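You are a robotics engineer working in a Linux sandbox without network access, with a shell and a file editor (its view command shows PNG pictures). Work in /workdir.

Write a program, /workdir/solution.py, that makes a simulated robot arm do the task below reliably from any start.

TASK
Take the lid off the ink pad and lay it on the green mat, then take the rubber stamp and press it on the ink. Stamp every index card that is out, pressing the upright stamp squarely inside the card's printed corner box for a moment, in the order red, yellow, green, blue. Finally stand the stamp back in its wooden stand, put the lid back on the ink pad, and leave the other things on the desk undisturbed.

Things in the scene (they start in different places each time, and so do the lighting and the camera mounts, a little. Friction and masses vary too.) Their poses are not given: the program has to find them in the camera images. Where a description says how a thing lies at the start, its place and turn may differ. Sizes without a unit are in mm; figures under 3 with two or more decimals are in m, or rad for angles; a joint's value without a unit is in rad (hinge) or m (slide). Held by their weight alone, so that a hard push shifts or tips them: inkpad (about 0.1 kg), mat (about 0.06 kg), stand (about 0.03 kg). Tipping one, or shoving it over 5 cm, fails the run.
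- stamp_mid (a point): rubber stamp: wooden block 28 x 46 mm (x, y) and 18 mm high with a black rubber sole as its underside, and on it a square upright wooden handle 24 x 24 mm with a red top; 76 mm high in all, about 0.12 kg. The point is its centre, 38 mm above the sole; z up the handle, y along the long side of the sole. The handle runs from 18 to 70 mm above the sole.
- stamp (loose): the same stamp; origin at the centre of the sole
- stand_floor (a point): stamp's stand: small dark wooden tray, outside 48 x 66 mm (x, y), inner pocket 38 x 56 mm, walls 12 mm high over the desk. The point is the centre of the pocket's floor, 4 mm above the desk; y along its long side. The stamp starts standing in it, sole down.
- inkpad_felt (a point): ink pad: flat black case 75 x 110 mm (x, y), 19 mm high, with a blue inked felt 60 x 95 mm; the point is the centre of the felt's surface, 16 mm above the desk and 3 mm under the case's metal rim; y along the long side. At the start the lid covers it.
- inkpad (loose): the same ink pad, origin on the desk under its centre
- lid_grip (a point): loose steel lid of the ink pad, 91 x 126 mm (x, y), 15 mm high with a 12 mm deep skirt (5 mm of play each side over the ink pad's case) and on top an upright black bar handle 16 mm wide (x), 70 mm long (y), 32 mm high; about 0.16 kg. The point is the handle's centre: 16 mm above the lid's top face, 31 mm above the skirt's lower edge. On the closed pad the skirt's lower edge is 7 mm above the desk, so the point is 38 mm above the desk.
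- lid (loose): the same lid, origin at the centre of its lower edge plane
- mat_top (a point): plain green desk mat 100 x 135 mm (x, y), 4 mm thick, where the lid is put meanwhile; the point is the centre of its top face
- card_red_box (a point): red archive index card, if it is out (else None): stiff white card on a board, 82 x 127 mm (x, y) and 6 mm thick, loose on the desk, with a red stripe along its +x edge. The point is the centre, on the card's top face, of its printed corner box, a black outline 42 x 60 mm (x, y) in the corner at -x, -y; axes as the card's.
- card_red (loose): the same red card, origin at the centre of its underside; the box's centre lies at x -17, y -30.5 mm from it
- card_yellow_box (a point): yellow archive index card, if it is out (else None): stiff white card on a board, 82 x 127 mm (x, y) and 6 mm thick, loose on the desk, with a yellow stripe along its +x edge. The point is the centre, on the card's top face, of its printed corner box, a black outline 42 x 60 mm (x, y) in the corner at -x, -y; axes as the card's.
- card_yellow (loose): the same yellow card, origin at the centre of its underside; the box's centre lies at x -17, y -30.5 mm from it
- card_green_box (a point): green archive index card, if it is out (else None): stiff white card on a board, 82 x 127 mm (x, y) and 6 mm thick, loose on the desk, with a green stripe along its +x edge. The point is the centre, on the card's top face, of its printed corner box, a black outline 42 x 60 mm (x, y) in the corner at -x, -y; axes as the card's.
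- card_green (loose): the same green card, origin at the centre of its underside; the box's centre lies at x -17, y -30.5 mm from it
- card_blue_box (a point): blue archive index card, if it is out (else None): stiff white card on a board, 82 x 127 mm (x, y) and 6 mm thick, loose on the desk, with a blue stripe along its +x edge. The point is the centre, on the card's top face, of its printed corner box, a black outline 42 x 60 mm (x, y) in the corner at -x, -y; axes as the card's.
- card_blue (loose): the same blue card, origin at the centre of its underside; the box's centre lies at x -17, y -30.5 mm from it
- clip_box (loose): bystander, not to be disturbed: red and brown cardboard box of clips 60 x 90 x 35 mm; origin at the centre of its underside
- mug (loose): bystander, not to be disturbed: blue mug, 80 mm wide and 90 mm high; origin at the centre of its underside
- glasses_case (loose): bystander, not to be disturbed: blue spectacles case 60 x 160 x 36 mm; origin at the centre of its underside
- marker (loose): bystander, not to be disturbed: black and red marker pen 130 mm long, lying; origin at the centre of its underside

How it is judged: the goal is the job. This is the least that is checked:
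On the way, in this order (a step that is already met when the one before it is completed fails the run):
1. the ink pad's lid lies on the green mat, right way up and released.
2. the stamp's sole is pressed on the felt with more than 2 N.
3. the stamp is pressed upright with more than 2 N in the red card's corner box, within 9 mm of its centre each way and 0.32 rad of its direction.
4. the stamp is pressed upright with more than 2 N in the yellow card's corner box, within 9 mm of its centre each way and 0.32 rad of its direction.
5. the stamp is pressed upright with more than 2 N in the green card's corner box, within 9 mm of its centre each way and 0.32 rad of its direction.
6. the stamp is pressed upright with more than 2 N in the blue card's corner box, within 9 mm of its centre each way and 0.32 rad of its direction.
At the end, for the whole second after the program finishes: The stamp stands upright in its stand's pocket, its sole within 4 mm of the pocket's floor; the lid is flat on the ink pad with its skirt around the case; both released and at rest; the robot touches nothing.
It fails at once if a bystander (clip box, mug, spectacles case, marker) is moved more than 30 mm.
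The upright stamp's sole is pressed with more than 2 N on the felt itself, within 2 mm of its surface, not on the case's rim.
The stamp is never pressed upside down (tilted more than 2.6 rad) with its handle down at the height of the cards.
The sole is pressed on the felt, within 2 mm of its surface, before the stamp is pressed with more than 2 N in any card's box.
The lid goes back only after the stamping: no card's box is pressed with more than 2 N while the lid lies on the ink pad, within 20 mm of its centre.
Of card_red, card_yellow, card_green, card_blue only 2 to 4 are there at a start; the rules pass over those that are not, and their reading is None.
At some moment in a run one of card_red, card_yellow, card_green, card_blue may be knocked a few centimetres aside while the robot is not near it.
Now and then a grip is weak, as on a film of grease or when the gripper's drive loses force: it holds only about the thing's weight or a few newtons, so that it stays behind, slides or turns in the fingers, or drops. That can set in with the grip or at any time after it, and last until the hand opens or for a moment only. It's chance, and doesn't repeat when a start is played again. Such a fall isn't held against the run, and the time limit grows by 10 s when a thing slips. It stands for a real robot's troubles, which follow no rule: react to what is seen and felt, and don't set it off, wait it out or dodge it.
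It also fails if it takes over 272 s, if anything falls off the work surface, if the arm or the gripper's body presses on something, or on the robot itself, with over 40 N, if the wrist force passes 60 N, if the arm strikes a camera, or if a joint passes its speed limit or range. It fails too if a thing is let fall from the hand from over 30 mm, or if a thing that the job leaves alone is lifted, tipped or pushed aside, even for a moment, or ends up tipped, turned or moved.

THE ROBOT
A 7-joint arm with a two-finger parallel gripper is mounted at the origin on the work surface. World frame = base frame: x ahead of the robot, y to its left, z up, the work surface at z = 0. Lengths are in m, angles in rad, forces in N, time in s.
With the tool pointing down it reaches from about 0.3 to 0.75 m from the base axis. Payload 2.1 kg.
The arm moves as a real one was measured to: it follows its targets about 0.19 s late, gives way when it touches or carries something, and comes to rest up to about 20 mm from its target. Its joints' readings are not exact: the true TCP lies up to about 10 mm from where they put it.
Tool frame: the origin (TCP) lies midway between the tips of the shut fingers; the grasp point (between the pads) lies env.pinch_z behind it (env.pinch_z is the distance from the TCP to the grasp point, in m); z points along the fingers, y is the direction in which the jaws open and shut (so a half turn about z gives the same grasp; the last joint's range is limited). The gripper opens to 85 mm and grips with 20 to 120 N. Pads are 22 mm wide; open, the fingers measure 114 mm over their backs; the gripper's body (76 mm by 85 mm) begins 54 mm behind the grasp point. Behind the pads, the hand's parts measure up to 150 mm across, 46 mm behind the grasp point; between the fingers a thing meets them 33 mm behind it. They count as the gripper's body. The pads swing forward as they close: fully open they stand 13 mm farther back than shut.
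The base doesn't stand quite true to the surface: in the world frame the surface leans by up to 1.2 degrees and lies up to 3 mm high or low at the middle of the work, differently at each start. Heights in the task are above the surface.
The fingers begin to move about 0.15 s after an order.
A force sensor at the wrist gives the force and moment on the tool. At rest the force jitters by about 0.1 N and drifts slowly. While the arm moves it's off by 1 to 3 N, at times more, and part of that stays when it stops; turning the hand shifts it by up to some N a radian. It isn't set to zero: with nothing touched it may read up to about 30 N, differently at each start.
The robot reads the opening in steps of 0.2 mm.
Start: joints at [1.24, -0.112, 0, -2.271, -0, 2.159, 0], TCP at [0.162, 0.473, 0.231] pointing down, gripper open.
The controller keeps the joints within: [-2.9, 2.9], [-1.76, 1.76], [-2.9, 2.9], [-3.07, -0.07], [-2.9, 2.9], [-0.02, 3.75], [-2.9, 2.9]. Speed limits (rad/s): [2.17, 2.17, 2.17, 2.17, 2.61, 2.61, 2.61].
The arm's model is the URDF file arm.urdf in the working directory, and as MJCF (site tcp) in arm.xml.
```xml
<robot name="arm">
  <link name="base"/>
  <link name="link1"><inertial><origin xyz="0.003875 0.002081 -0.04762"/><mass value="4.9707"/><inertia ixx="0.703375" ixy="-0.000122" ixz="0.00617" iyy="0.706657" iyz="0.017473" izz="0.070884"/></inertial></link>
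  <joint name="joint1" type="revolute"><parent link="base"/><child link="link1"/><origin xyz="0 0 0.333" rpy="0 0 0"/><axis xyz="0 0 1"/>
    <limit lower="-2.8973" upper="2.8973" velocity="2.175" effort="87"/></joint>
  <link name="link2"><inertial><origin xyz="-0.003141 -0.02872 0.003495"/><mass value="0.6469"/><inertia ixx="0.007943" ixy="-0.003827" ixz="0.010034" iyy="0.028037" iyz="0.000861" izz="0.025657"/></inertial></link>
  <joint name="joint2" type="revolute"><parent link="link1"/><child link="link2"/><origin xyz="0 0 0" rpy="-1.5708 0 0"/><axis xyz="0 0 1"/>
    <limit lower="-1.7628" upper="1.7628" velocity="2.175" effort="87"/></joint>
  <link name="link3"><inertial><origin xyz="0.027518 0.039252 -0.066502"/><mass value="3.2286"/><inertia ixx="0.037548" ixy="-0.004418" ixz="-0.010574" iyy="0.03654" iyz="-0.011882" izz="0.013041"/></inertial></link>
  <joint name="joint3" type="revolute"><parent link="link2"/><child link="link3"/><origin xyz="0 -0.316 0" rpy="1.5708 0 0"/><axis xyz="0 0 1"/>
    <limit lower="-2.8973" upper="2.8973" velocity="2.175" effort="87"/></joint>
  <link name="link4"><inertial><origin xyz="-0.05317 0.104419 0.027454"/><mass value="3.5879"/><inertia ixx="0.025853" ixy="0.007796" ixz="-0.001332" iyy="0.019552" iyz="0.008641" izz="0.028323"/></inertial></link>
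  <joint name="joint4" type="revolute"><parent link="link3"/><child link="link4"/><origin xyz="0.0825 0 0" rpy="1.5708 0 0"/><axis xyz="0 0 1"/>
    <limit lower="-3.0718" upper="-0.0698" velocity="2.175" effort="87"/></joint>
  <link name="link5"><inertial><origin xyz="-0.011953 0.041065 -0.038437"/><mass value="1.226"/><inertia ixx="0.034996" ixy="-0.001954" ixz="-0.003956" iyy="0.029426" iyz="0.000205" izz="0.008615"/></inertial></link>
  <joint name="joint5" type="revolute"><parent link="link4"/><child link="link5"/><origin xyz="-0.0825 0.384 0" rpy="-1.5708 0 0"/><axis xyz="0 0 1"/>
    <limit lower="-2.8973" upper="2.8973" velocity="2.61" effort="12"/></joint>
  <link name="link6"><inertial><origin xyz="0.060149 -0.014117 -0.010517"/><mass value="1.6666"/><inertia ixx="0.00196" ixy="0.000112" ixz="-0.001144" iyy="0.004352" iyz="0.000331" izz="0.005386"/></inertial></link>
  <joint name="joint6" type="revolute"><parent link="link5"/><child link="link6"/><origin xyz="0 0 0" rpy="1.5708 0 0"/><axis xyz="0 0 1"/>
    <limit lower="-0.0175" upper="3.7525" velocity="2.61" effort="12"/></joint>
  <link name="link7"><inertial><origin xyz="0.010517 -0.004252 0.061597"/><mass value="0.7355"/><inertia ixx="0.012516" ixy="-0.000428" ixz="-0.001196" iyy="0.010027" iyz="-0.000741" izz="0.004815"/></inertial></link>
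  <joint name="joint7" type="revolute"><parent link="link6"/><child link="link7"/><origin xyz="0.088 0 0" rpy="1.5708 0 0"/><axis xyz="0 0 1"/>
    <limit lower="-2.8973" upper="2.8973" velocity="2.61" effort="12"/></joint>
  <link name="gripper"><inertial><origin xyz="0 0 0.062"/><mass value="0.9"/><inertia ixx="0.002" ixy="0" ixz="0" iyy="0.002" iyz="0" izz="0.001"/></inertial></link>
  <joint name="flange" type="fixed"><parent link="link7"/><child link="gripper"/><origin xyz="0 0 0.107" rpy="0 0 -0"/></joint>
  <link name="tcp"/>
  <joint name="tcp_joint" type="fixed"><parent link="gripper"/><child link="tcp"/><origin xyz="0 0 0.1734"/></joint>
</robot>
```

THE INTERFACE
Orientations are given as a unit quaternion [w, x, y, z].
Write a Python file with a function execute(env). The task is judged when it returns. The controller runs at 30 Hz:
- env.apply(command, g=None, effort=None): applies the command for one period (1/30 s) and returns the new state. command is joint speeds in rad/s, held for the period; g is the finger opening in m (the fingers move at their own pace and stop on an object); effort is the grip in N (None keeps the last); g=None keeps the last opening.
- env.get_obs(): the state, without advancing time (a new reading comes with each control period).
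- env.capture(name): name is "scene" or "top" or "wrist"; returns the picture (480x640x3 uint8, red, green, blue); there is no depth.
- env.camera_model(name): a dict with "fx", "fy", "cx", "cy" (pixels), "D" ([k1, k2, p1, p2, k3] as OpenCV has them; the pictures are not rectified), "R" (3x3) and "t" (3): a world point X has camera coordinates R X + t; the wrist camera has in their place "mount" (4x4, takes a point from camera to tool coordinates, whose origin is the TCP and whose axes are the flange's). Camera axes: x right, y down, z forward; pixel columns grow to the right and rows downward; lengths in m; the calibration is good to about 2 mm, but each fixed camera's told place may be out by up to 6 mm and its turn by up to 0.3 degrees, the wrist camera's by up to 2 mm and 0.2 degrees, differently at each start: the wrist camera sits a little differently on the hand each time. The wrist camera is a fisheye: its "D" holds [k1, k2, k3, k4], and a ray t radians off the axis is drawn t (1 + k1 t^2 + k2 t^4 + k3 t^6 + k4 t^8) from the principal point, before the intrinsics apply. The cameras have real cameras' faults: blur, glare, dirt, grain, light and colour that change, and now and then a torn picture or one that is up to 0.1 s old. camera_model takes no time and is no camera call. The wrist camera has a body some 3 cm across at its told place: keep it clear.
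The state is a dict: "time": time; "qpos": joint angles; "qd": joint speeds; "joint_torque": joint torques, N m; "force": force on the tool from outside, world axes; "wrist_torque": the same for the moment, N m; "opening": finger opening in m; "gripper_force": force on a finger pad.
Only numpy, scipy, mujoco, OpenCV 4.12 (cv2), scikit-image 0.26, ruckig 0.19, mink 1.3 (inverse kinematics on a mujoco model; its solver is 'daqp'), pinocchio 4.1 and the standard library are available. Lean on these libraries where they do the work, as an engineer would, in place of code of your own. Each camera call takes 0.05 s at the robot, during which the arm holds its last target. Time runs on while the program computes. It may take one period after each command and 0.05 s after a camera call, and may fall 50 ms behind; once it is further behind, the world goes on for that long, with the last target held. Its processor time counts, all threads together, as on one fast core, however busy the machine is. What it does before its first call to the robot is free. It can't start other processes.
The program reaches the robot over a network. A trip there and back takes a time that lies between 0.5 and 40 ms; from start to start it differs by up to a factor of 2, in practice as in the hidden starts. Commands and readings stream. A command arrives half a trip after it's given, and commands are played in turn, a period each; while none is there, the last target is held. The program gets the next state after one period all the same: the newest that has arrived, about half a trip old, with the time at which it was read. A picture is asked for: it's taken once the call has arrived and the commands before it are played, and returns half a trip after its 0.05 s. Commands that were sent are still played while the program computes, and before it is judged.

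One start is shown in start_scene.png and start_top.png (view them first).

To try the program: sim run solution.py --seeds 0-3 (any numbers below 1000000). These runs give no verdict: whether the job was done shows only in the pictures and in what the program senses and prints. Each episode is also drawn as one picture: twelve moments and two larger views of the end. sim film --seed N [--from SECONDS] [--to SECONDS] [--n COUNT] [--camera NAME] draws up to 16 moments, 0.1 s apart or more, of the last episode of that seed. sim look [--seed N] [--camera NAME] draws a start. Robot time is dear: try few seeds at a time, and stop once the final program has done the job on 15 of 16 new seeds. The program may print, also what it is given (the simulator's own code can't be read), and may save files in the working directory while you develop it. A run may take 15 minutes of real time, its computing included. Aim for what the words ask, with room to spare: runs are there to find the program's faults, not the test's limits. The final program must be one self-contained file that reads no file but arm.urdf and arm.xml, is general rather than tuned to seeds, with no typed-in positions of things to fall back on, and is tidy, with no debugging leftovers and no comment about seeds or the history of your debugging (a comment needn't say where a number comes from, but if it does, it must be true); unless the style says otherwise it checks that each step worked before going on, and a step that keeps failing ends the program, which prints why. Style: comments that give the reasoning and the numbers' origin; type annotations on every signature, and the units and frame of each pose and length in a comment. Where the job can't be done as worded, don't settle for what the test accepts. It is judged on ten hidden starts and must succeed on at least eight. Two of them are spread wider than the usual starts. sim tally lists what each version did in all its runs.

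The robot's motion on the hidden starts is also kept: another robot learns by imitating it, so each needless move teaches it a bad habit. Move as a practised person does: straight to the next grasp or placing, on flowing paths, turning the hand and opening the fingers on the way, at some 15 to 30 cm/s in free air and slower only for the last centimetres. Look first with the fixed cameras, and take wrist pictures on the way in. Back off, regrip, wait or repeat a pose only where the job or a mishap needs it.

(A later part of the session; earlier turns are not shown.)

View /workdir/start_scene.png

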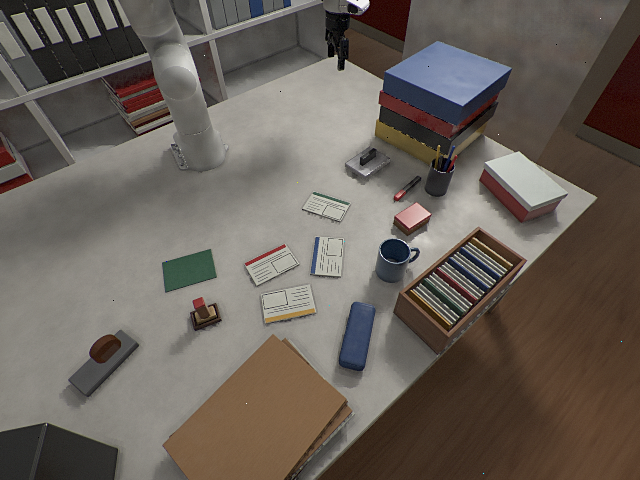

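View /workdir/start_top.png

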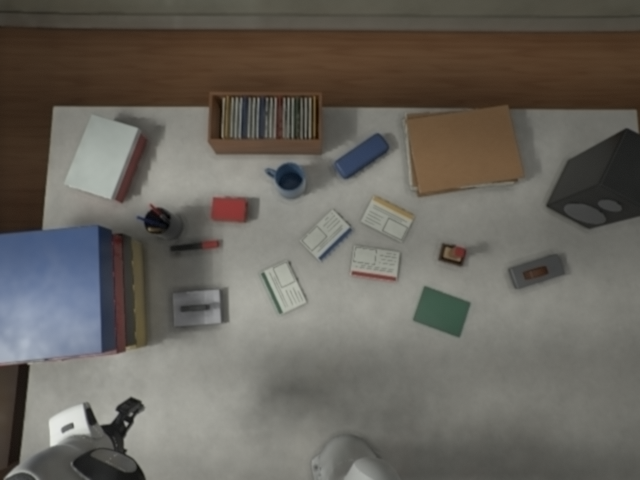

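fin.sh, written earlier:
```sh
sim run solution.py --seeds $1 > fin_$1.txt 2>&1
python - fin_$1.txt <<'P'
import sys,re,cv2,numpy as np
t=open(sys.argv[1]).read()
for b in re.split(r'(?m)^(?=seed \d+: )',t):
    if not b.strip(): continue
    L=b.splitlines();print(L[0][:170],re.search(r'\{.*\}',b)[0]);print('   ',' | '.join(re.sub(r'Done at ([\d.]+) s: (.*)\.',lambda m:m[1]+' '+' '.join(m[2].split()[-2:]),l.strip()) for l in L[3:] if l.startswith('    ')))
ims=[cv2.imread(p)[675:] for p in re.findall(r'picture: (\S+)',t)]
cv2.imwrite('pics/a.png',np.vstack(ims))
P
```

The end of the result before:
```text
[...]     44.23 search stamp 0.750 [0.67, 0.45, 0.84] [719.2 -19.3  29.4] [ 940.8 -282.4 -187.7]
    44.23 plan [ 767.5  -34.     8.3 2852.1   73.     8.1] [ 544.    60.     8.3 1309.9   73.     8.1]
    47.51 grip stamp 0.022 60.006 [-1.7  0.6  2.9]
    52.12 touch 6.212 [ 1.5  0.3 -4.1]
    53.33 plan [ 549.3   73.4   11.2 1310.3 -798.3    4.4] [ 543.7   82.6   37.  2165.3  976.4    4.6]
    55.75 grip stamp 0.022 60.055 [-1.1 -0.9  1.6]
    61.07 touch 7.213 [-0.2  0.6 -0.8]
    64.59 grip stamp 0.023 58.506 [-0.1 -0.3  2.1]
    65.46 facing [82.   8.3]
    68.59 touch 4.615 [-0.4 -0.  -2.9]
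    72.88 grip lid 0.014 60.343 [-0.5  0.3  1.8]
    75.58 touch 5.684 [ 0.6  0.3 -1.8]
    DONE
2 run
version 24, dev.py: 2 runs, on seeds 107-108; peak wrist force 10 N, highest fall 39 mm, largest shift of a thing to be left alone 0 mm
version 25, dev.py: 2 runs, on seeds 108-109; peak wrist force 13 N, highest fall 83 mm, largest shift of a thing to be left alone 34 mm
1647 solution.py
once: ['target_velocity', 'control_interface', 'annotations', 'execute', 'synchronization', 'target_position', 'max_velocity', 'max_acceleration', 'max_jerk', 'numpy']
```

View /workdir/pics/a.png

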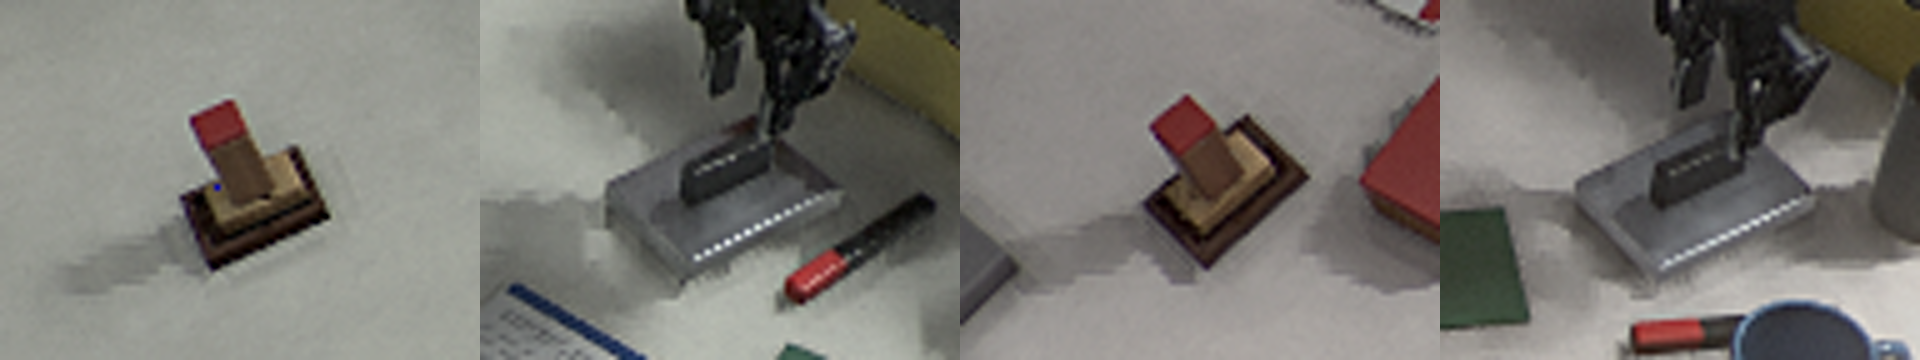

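```bash
cd /workdir && sim film --seed 109 --from 42 --to 49.5 --n 6 --camera scene | sed 's/picture: //' > /tmp/p; cp $(cat /tmp/p) pics/b.png; sh fin.sh 400-403; cp pics/a.png pics/c.png; sh fin.sh 404-407; sim tally | tail -1
```

View /workdir/pics/b.png

View /workdir/pics/c.png

View /workdir/pics/a.png

```text
seed 400: ran (39.08 s, 0.63 s of it while the program computed) {'wrist_N': 15.1, 'joint_speed': 0.63}
    The grip on the lid is weak at 3.6 s; gripping anew. | 6.8 the mat | 14.6 the stamp | 18.5 red card | 21.8 yellow card | 24.3 green card | 27.1 blue card | 30.7 its stand | 37.1 ink pad
seed 401: ran (35.13 s, 0.46 s of it while the program computed) {'wrist_N': 9.63, 'joint_speed': 0.34}
    7.9 the mat | 15.5 the stamp | 17.8 green card | 21.1 blue card | 24.7 its stand | 33.2 ink pad
seed 402: ran (39.9 s, 0.32 s of it while the program computed) {'wrist_N': 11.12, 'joint_speed': 0.69}
    7.6 the mat | 14.9 the stamp | 18.5 red card | 21.6 yellow card | 24.8 green card | 27.3 blue card | 31.0 its stand | 37.9 ink pad
seed 403: ran (33.98 s, 0.36 s of it while the program computed) {'wrist_N': 11.14, 'joint_speed': 0.69}
    5.8 the mat | 14.4 the stamp | 17.9 green card | 21.1 blue card | 24.6 its stand | 32.0 ink pad
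seed 404: ran (35.19 s, 0.57 s of it while the program computed) {'wrist_N': 9.67, 'joint_speed': 0.68}
    7.6 the mat | 14.7 the stamp | 18.1 yellow card | 21.5 green card | 24.3 blue card | 26.9 its stand | 33.2 ink pad
seed 405: ran (37.58 s, 0.54 s of it while the program computed) {'wrist_N': 11.32, 'joint_speed': 0.53}
    The grip on the lid is weak at 3.8 s; gripping anew. | 8.8 the mat | 16.0 the stamp | 19.5 yellow card | 22.6 green card | 26.3 its stand | 35.6 ink pad
seed 406: ran (29.96 s, 0.43 s of it while the program computed) {'wrist_N': 10.25, 'joint_speed': 0.37}
    7.2 the mat | 13.1 the stamp | 15.8 red card | 18.2 yellow card | 20.6 its stand | The grip on the lid is weak at 23.4 s; gripping anew. | 28.0 ink pad
seed 407: ran (33.75 s, 0.56 s of it while the program computed) {'wrist_N': 9.25, 'joint_speed': 0.64}
    7.6 the mat | 13.8 the stamp | 16.4 red card | 19.4 yellow card | 22.1 green card | 25.1 its stand | 31.8 ink pad
version 26, solution.py as it stands: 8 runs, on seeds 400-407; peak wrist force 15 N, highest fall 0 mm, largest shift of a thing to be left alone 0 mm
```

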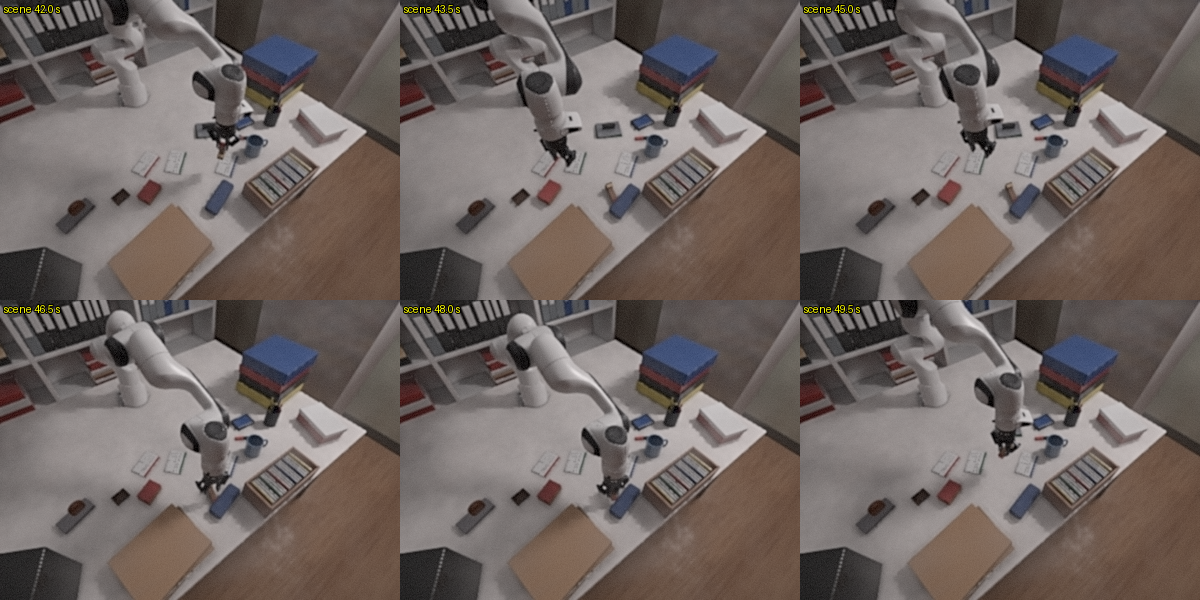

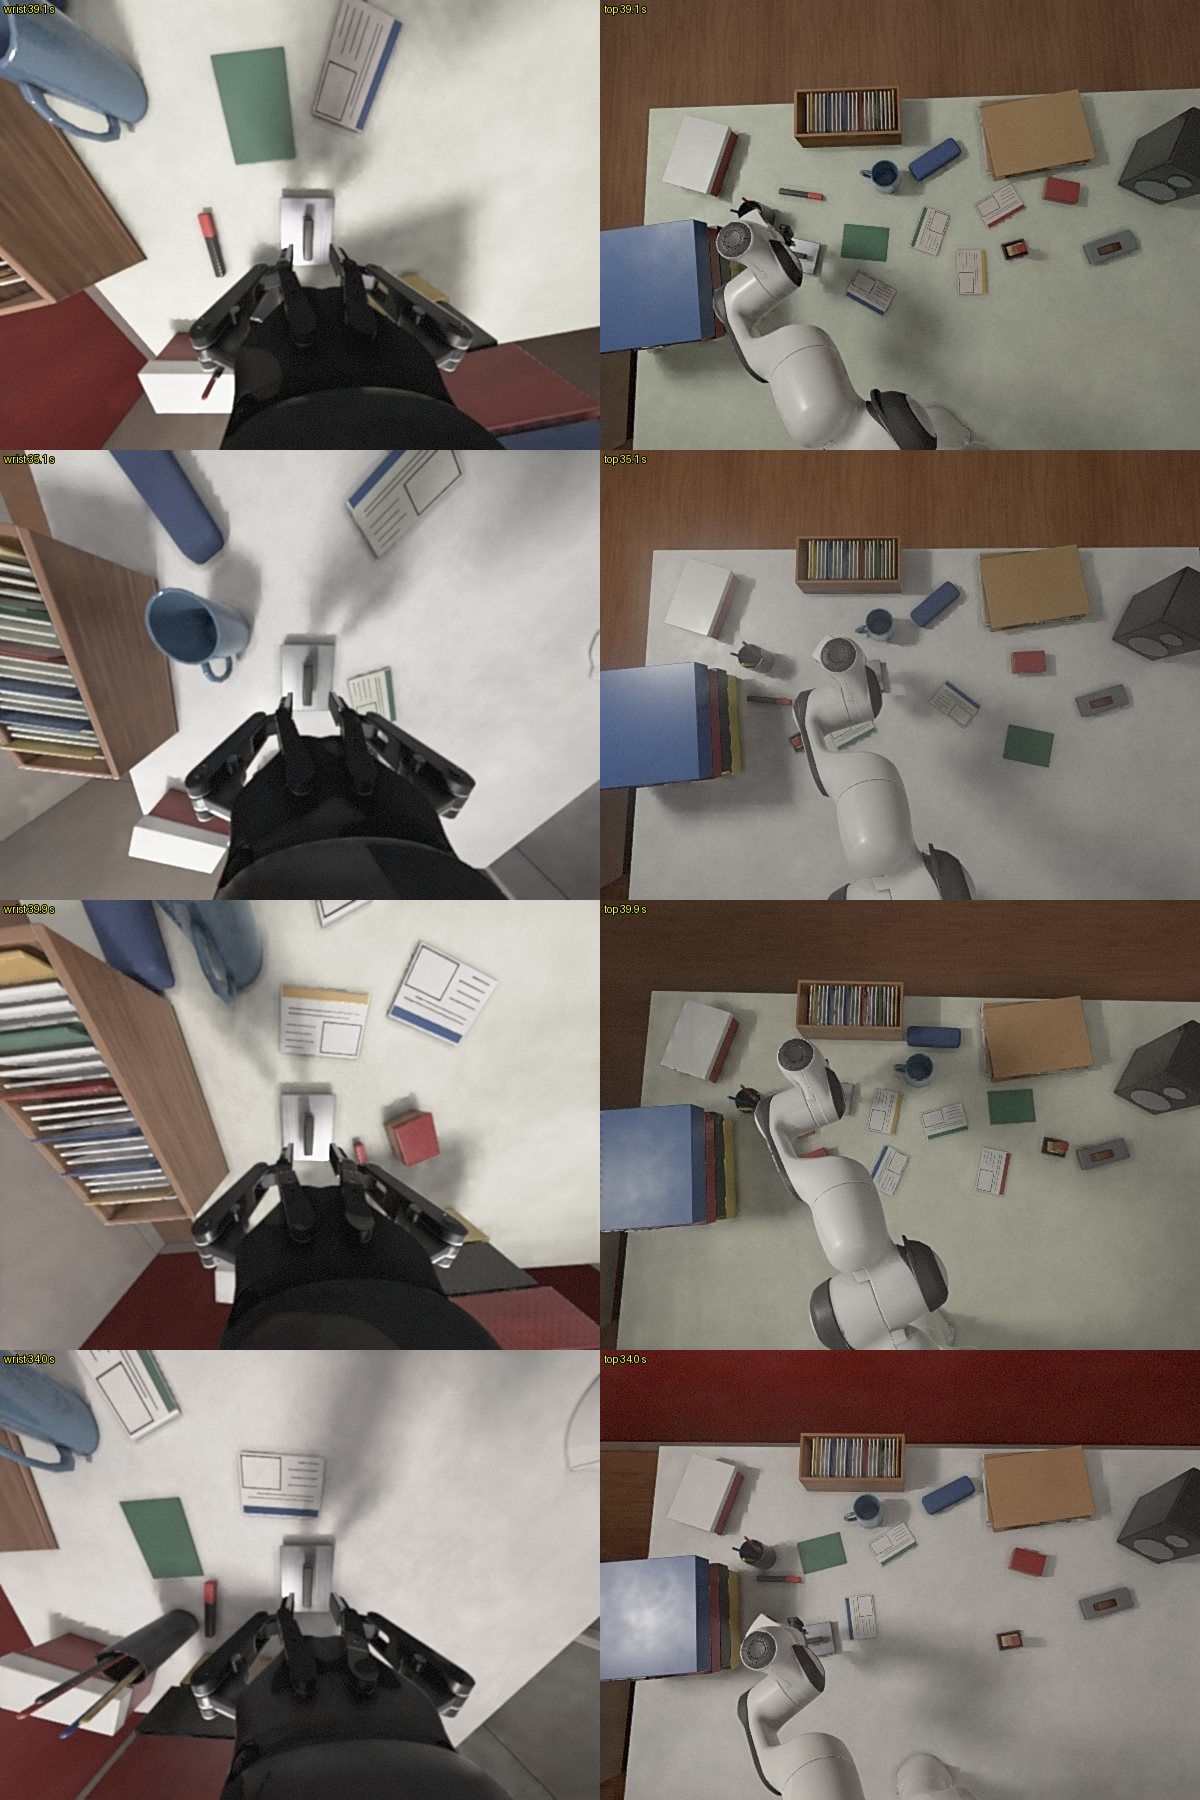

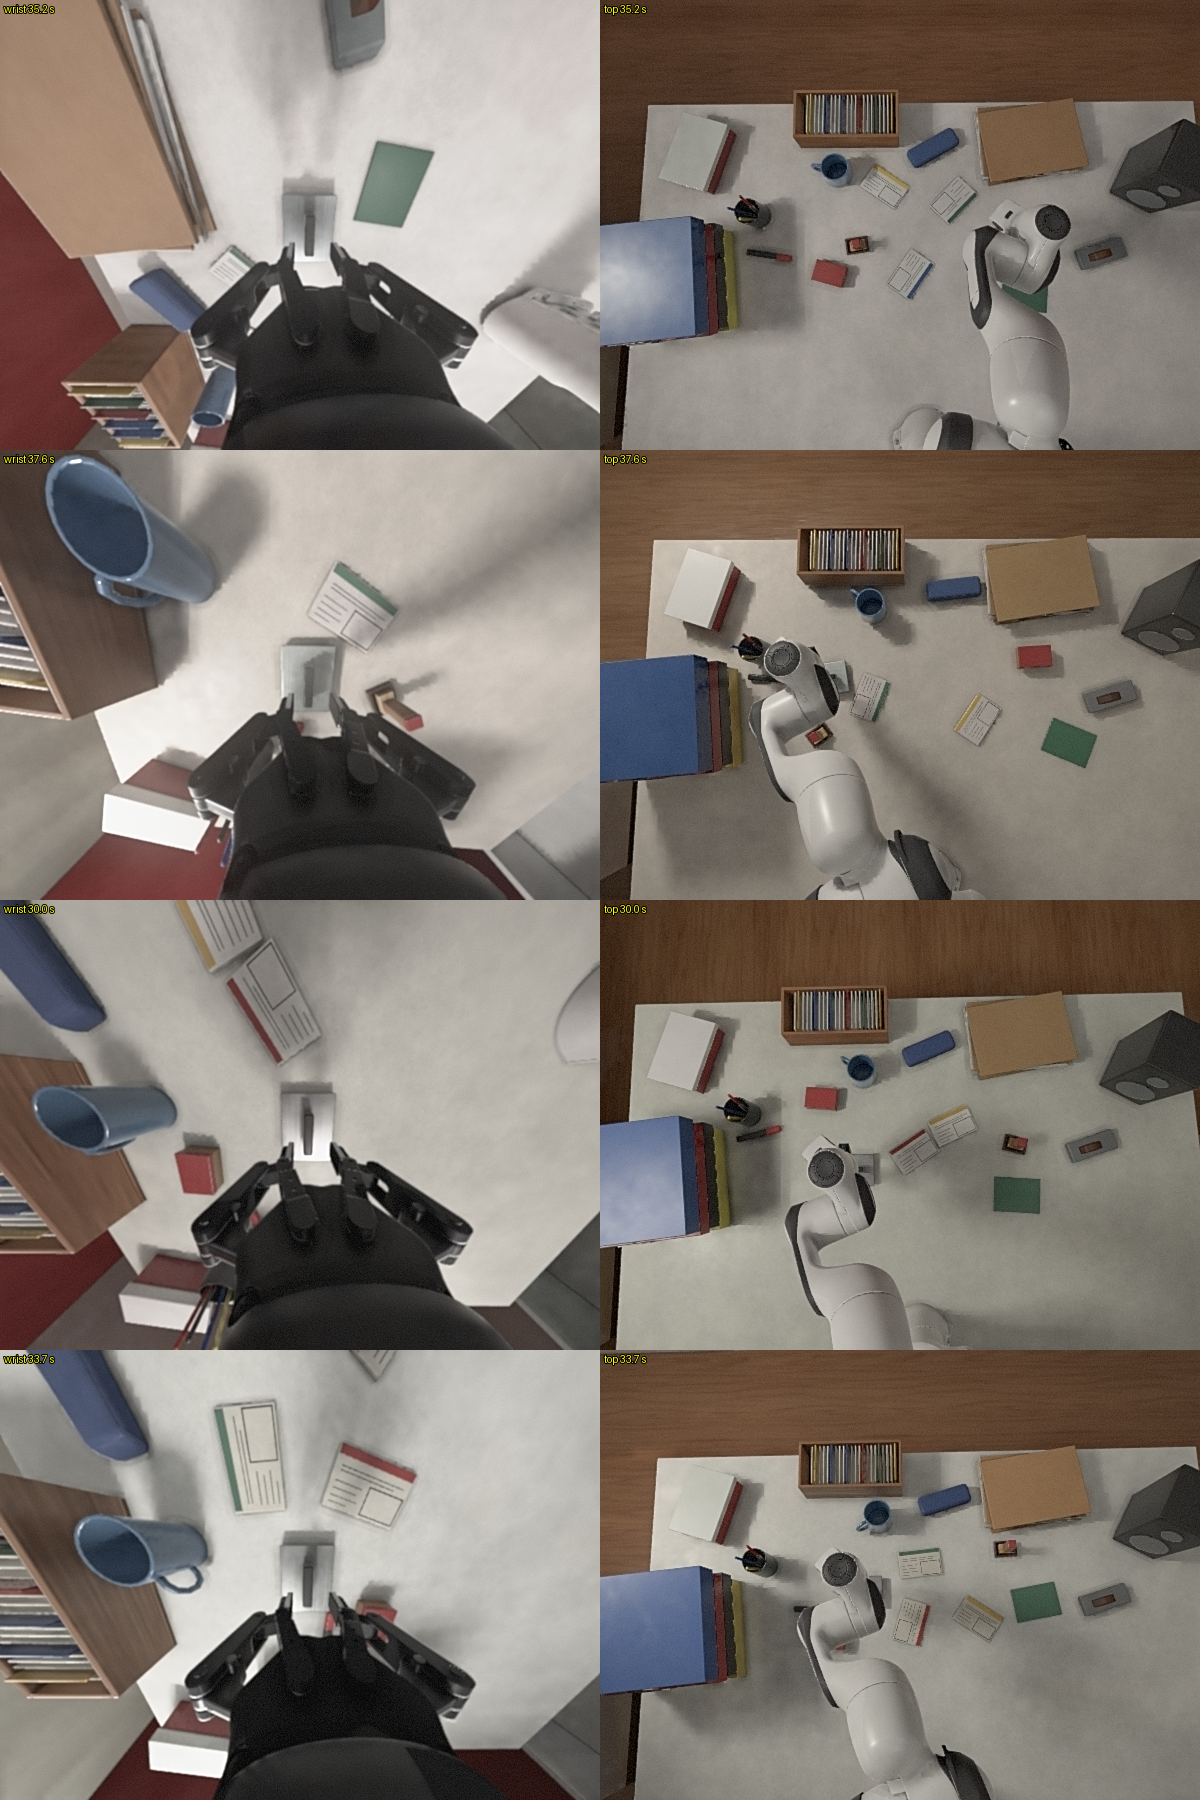

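```bash
cd /workdir && sh fin.sh 408-411; cp pics/a.png pics/c.png; sh fin.sh 412-415; sim tally | tail -1; python - <<'E'
import subprocess,re,cv2,numpy as np
o=[]
for f in ('400-403','404-407','408-411','412-415'):
    for b in re.split(r'(?m)^(?=seed \d+: )',open(f'fin_{f}.txt').read()):
        m=re.match(r'seed (\d+)',b)
        if not m: continue
        T=re.findall(r'Done at ([\d.]+) s: stamp the (\w+)',b)
        for t,c in (T[0],T[-1]):
            t=float(t)-.2;p=subprocess.run(f'sim film --seed {m[1]} --from {t:.1f} --to {t+.1:.1f} --n 2 --camera wrist',shell=True,capture_output=True,text=True).stdout.split()[-1]
            im=cv2.imread(p)[170:290,240:380];im=cv2.resize(im,None,fx=1.7,fy=1.7,interpolation=cv2.INTER_CUBIC);cv2.putText(im,m[1]+' '+c,(2,14),0,.5,(0,0,255),1);o.append(im)
cv2.imwrite('pics/b.png',np.vstack([np.hstack(o[i:i+8]) for i in range(0,32,8)]))
E
```

View /workdir/pics/c.png

View /workdir/pics/a.png

View /workdir/pics/b.png

```text
seed 408: ran (35.7 s, 0.68 s of it while the program computed) {'wrist_N': 14.06, 'joint_speed': 0.47}
    10.0 the mat | 15.9 the stamp | 19.7 red card | 22.5 blue card | 25.5 its stand | 33.7 ink pad
seed 409: ran (38.88 s, 0.37 s of it while the program computed) {'wrist_N': 11.32, 'joint_speed': 0.59}
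    7.1 the mat | 14.3 the stamp | 17.8 red card | 20.1 yellow card | 22.9 blue card | 26.5 its stand | The grip on the lid is weak at 31.1 s; gripping anew. | 37.6 ink pad
seed 410: ran (35.51 s, 0.56 s of it while the program computed) {'wrist_N': 13.34, 'joint_speed': 0.61}
    7.5 the mat | 14.2 the stamp | 17.7 red card | 20.6 yellow card | 23.1 blue card | 26.5 its stand | 33.5 ink pad
seed 411: ran (39.75 s, 0.77 s of it while the program computed) {'wrist_N': 13.46, 'joint_speed': 0.63}
    7.9 the mat | 15.3 the stamp | 18.5 red card | 20.9 yellow card | 23.5 green card | 26.1 blue card | 29.4 its stand | 37.8 ink pad
seed 412: ran (37.87 s, 0.49 s of it while the program computed) {'wrist_N': 8.76, 'joint_speed': 0.5}
    9.6 the mat | 16.9 the stamp | 19.6 red card | 22.6 green card | 26.7 its stand | 35.9 ink pad
seed 413: ran (39.14 s, 0.6 s of it while the program computed) {'wrist_N': 11.33, 'joint_speed': 0.59}
    6.4 the mat | The grip on the stamp is weak at 10.8 s; gripping anew. | 15.6 the stamp | 19.0 red card | 21.5 yellow card | 24.4 green card | 27.0 blue card | 30.4 its stand | 37.2 ink pad
seed 414: ran (35.81 s, 0.52 s of it while the program computed) {'wrist_N': 9.12, 'joint_speed': 0.61}
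    The grip on the lid is weak at 4.4 s; gripping anew. | 8.2 the mat | 17.1 the stamp | 20.2 green card | 22.5 blue card | 26.1 its stand | 33.8 ink pad
seed 415: ran (36.68 s, 0.5 s of it while the program computed) {'wrist_N': 11.39, 'joint_speed': 0.36}
    9.6 the mat | 16.4 the stamp | 19.5 red card | 22.1 blue card | 26.0 its stand | 34.7 ink pad
version 26, solution.py as it stands: 16 runs, on seeds 400-415; peak wrist force 15 N, highest fall 2 mm, largest shift of a thing to be left alone 0 mm
```

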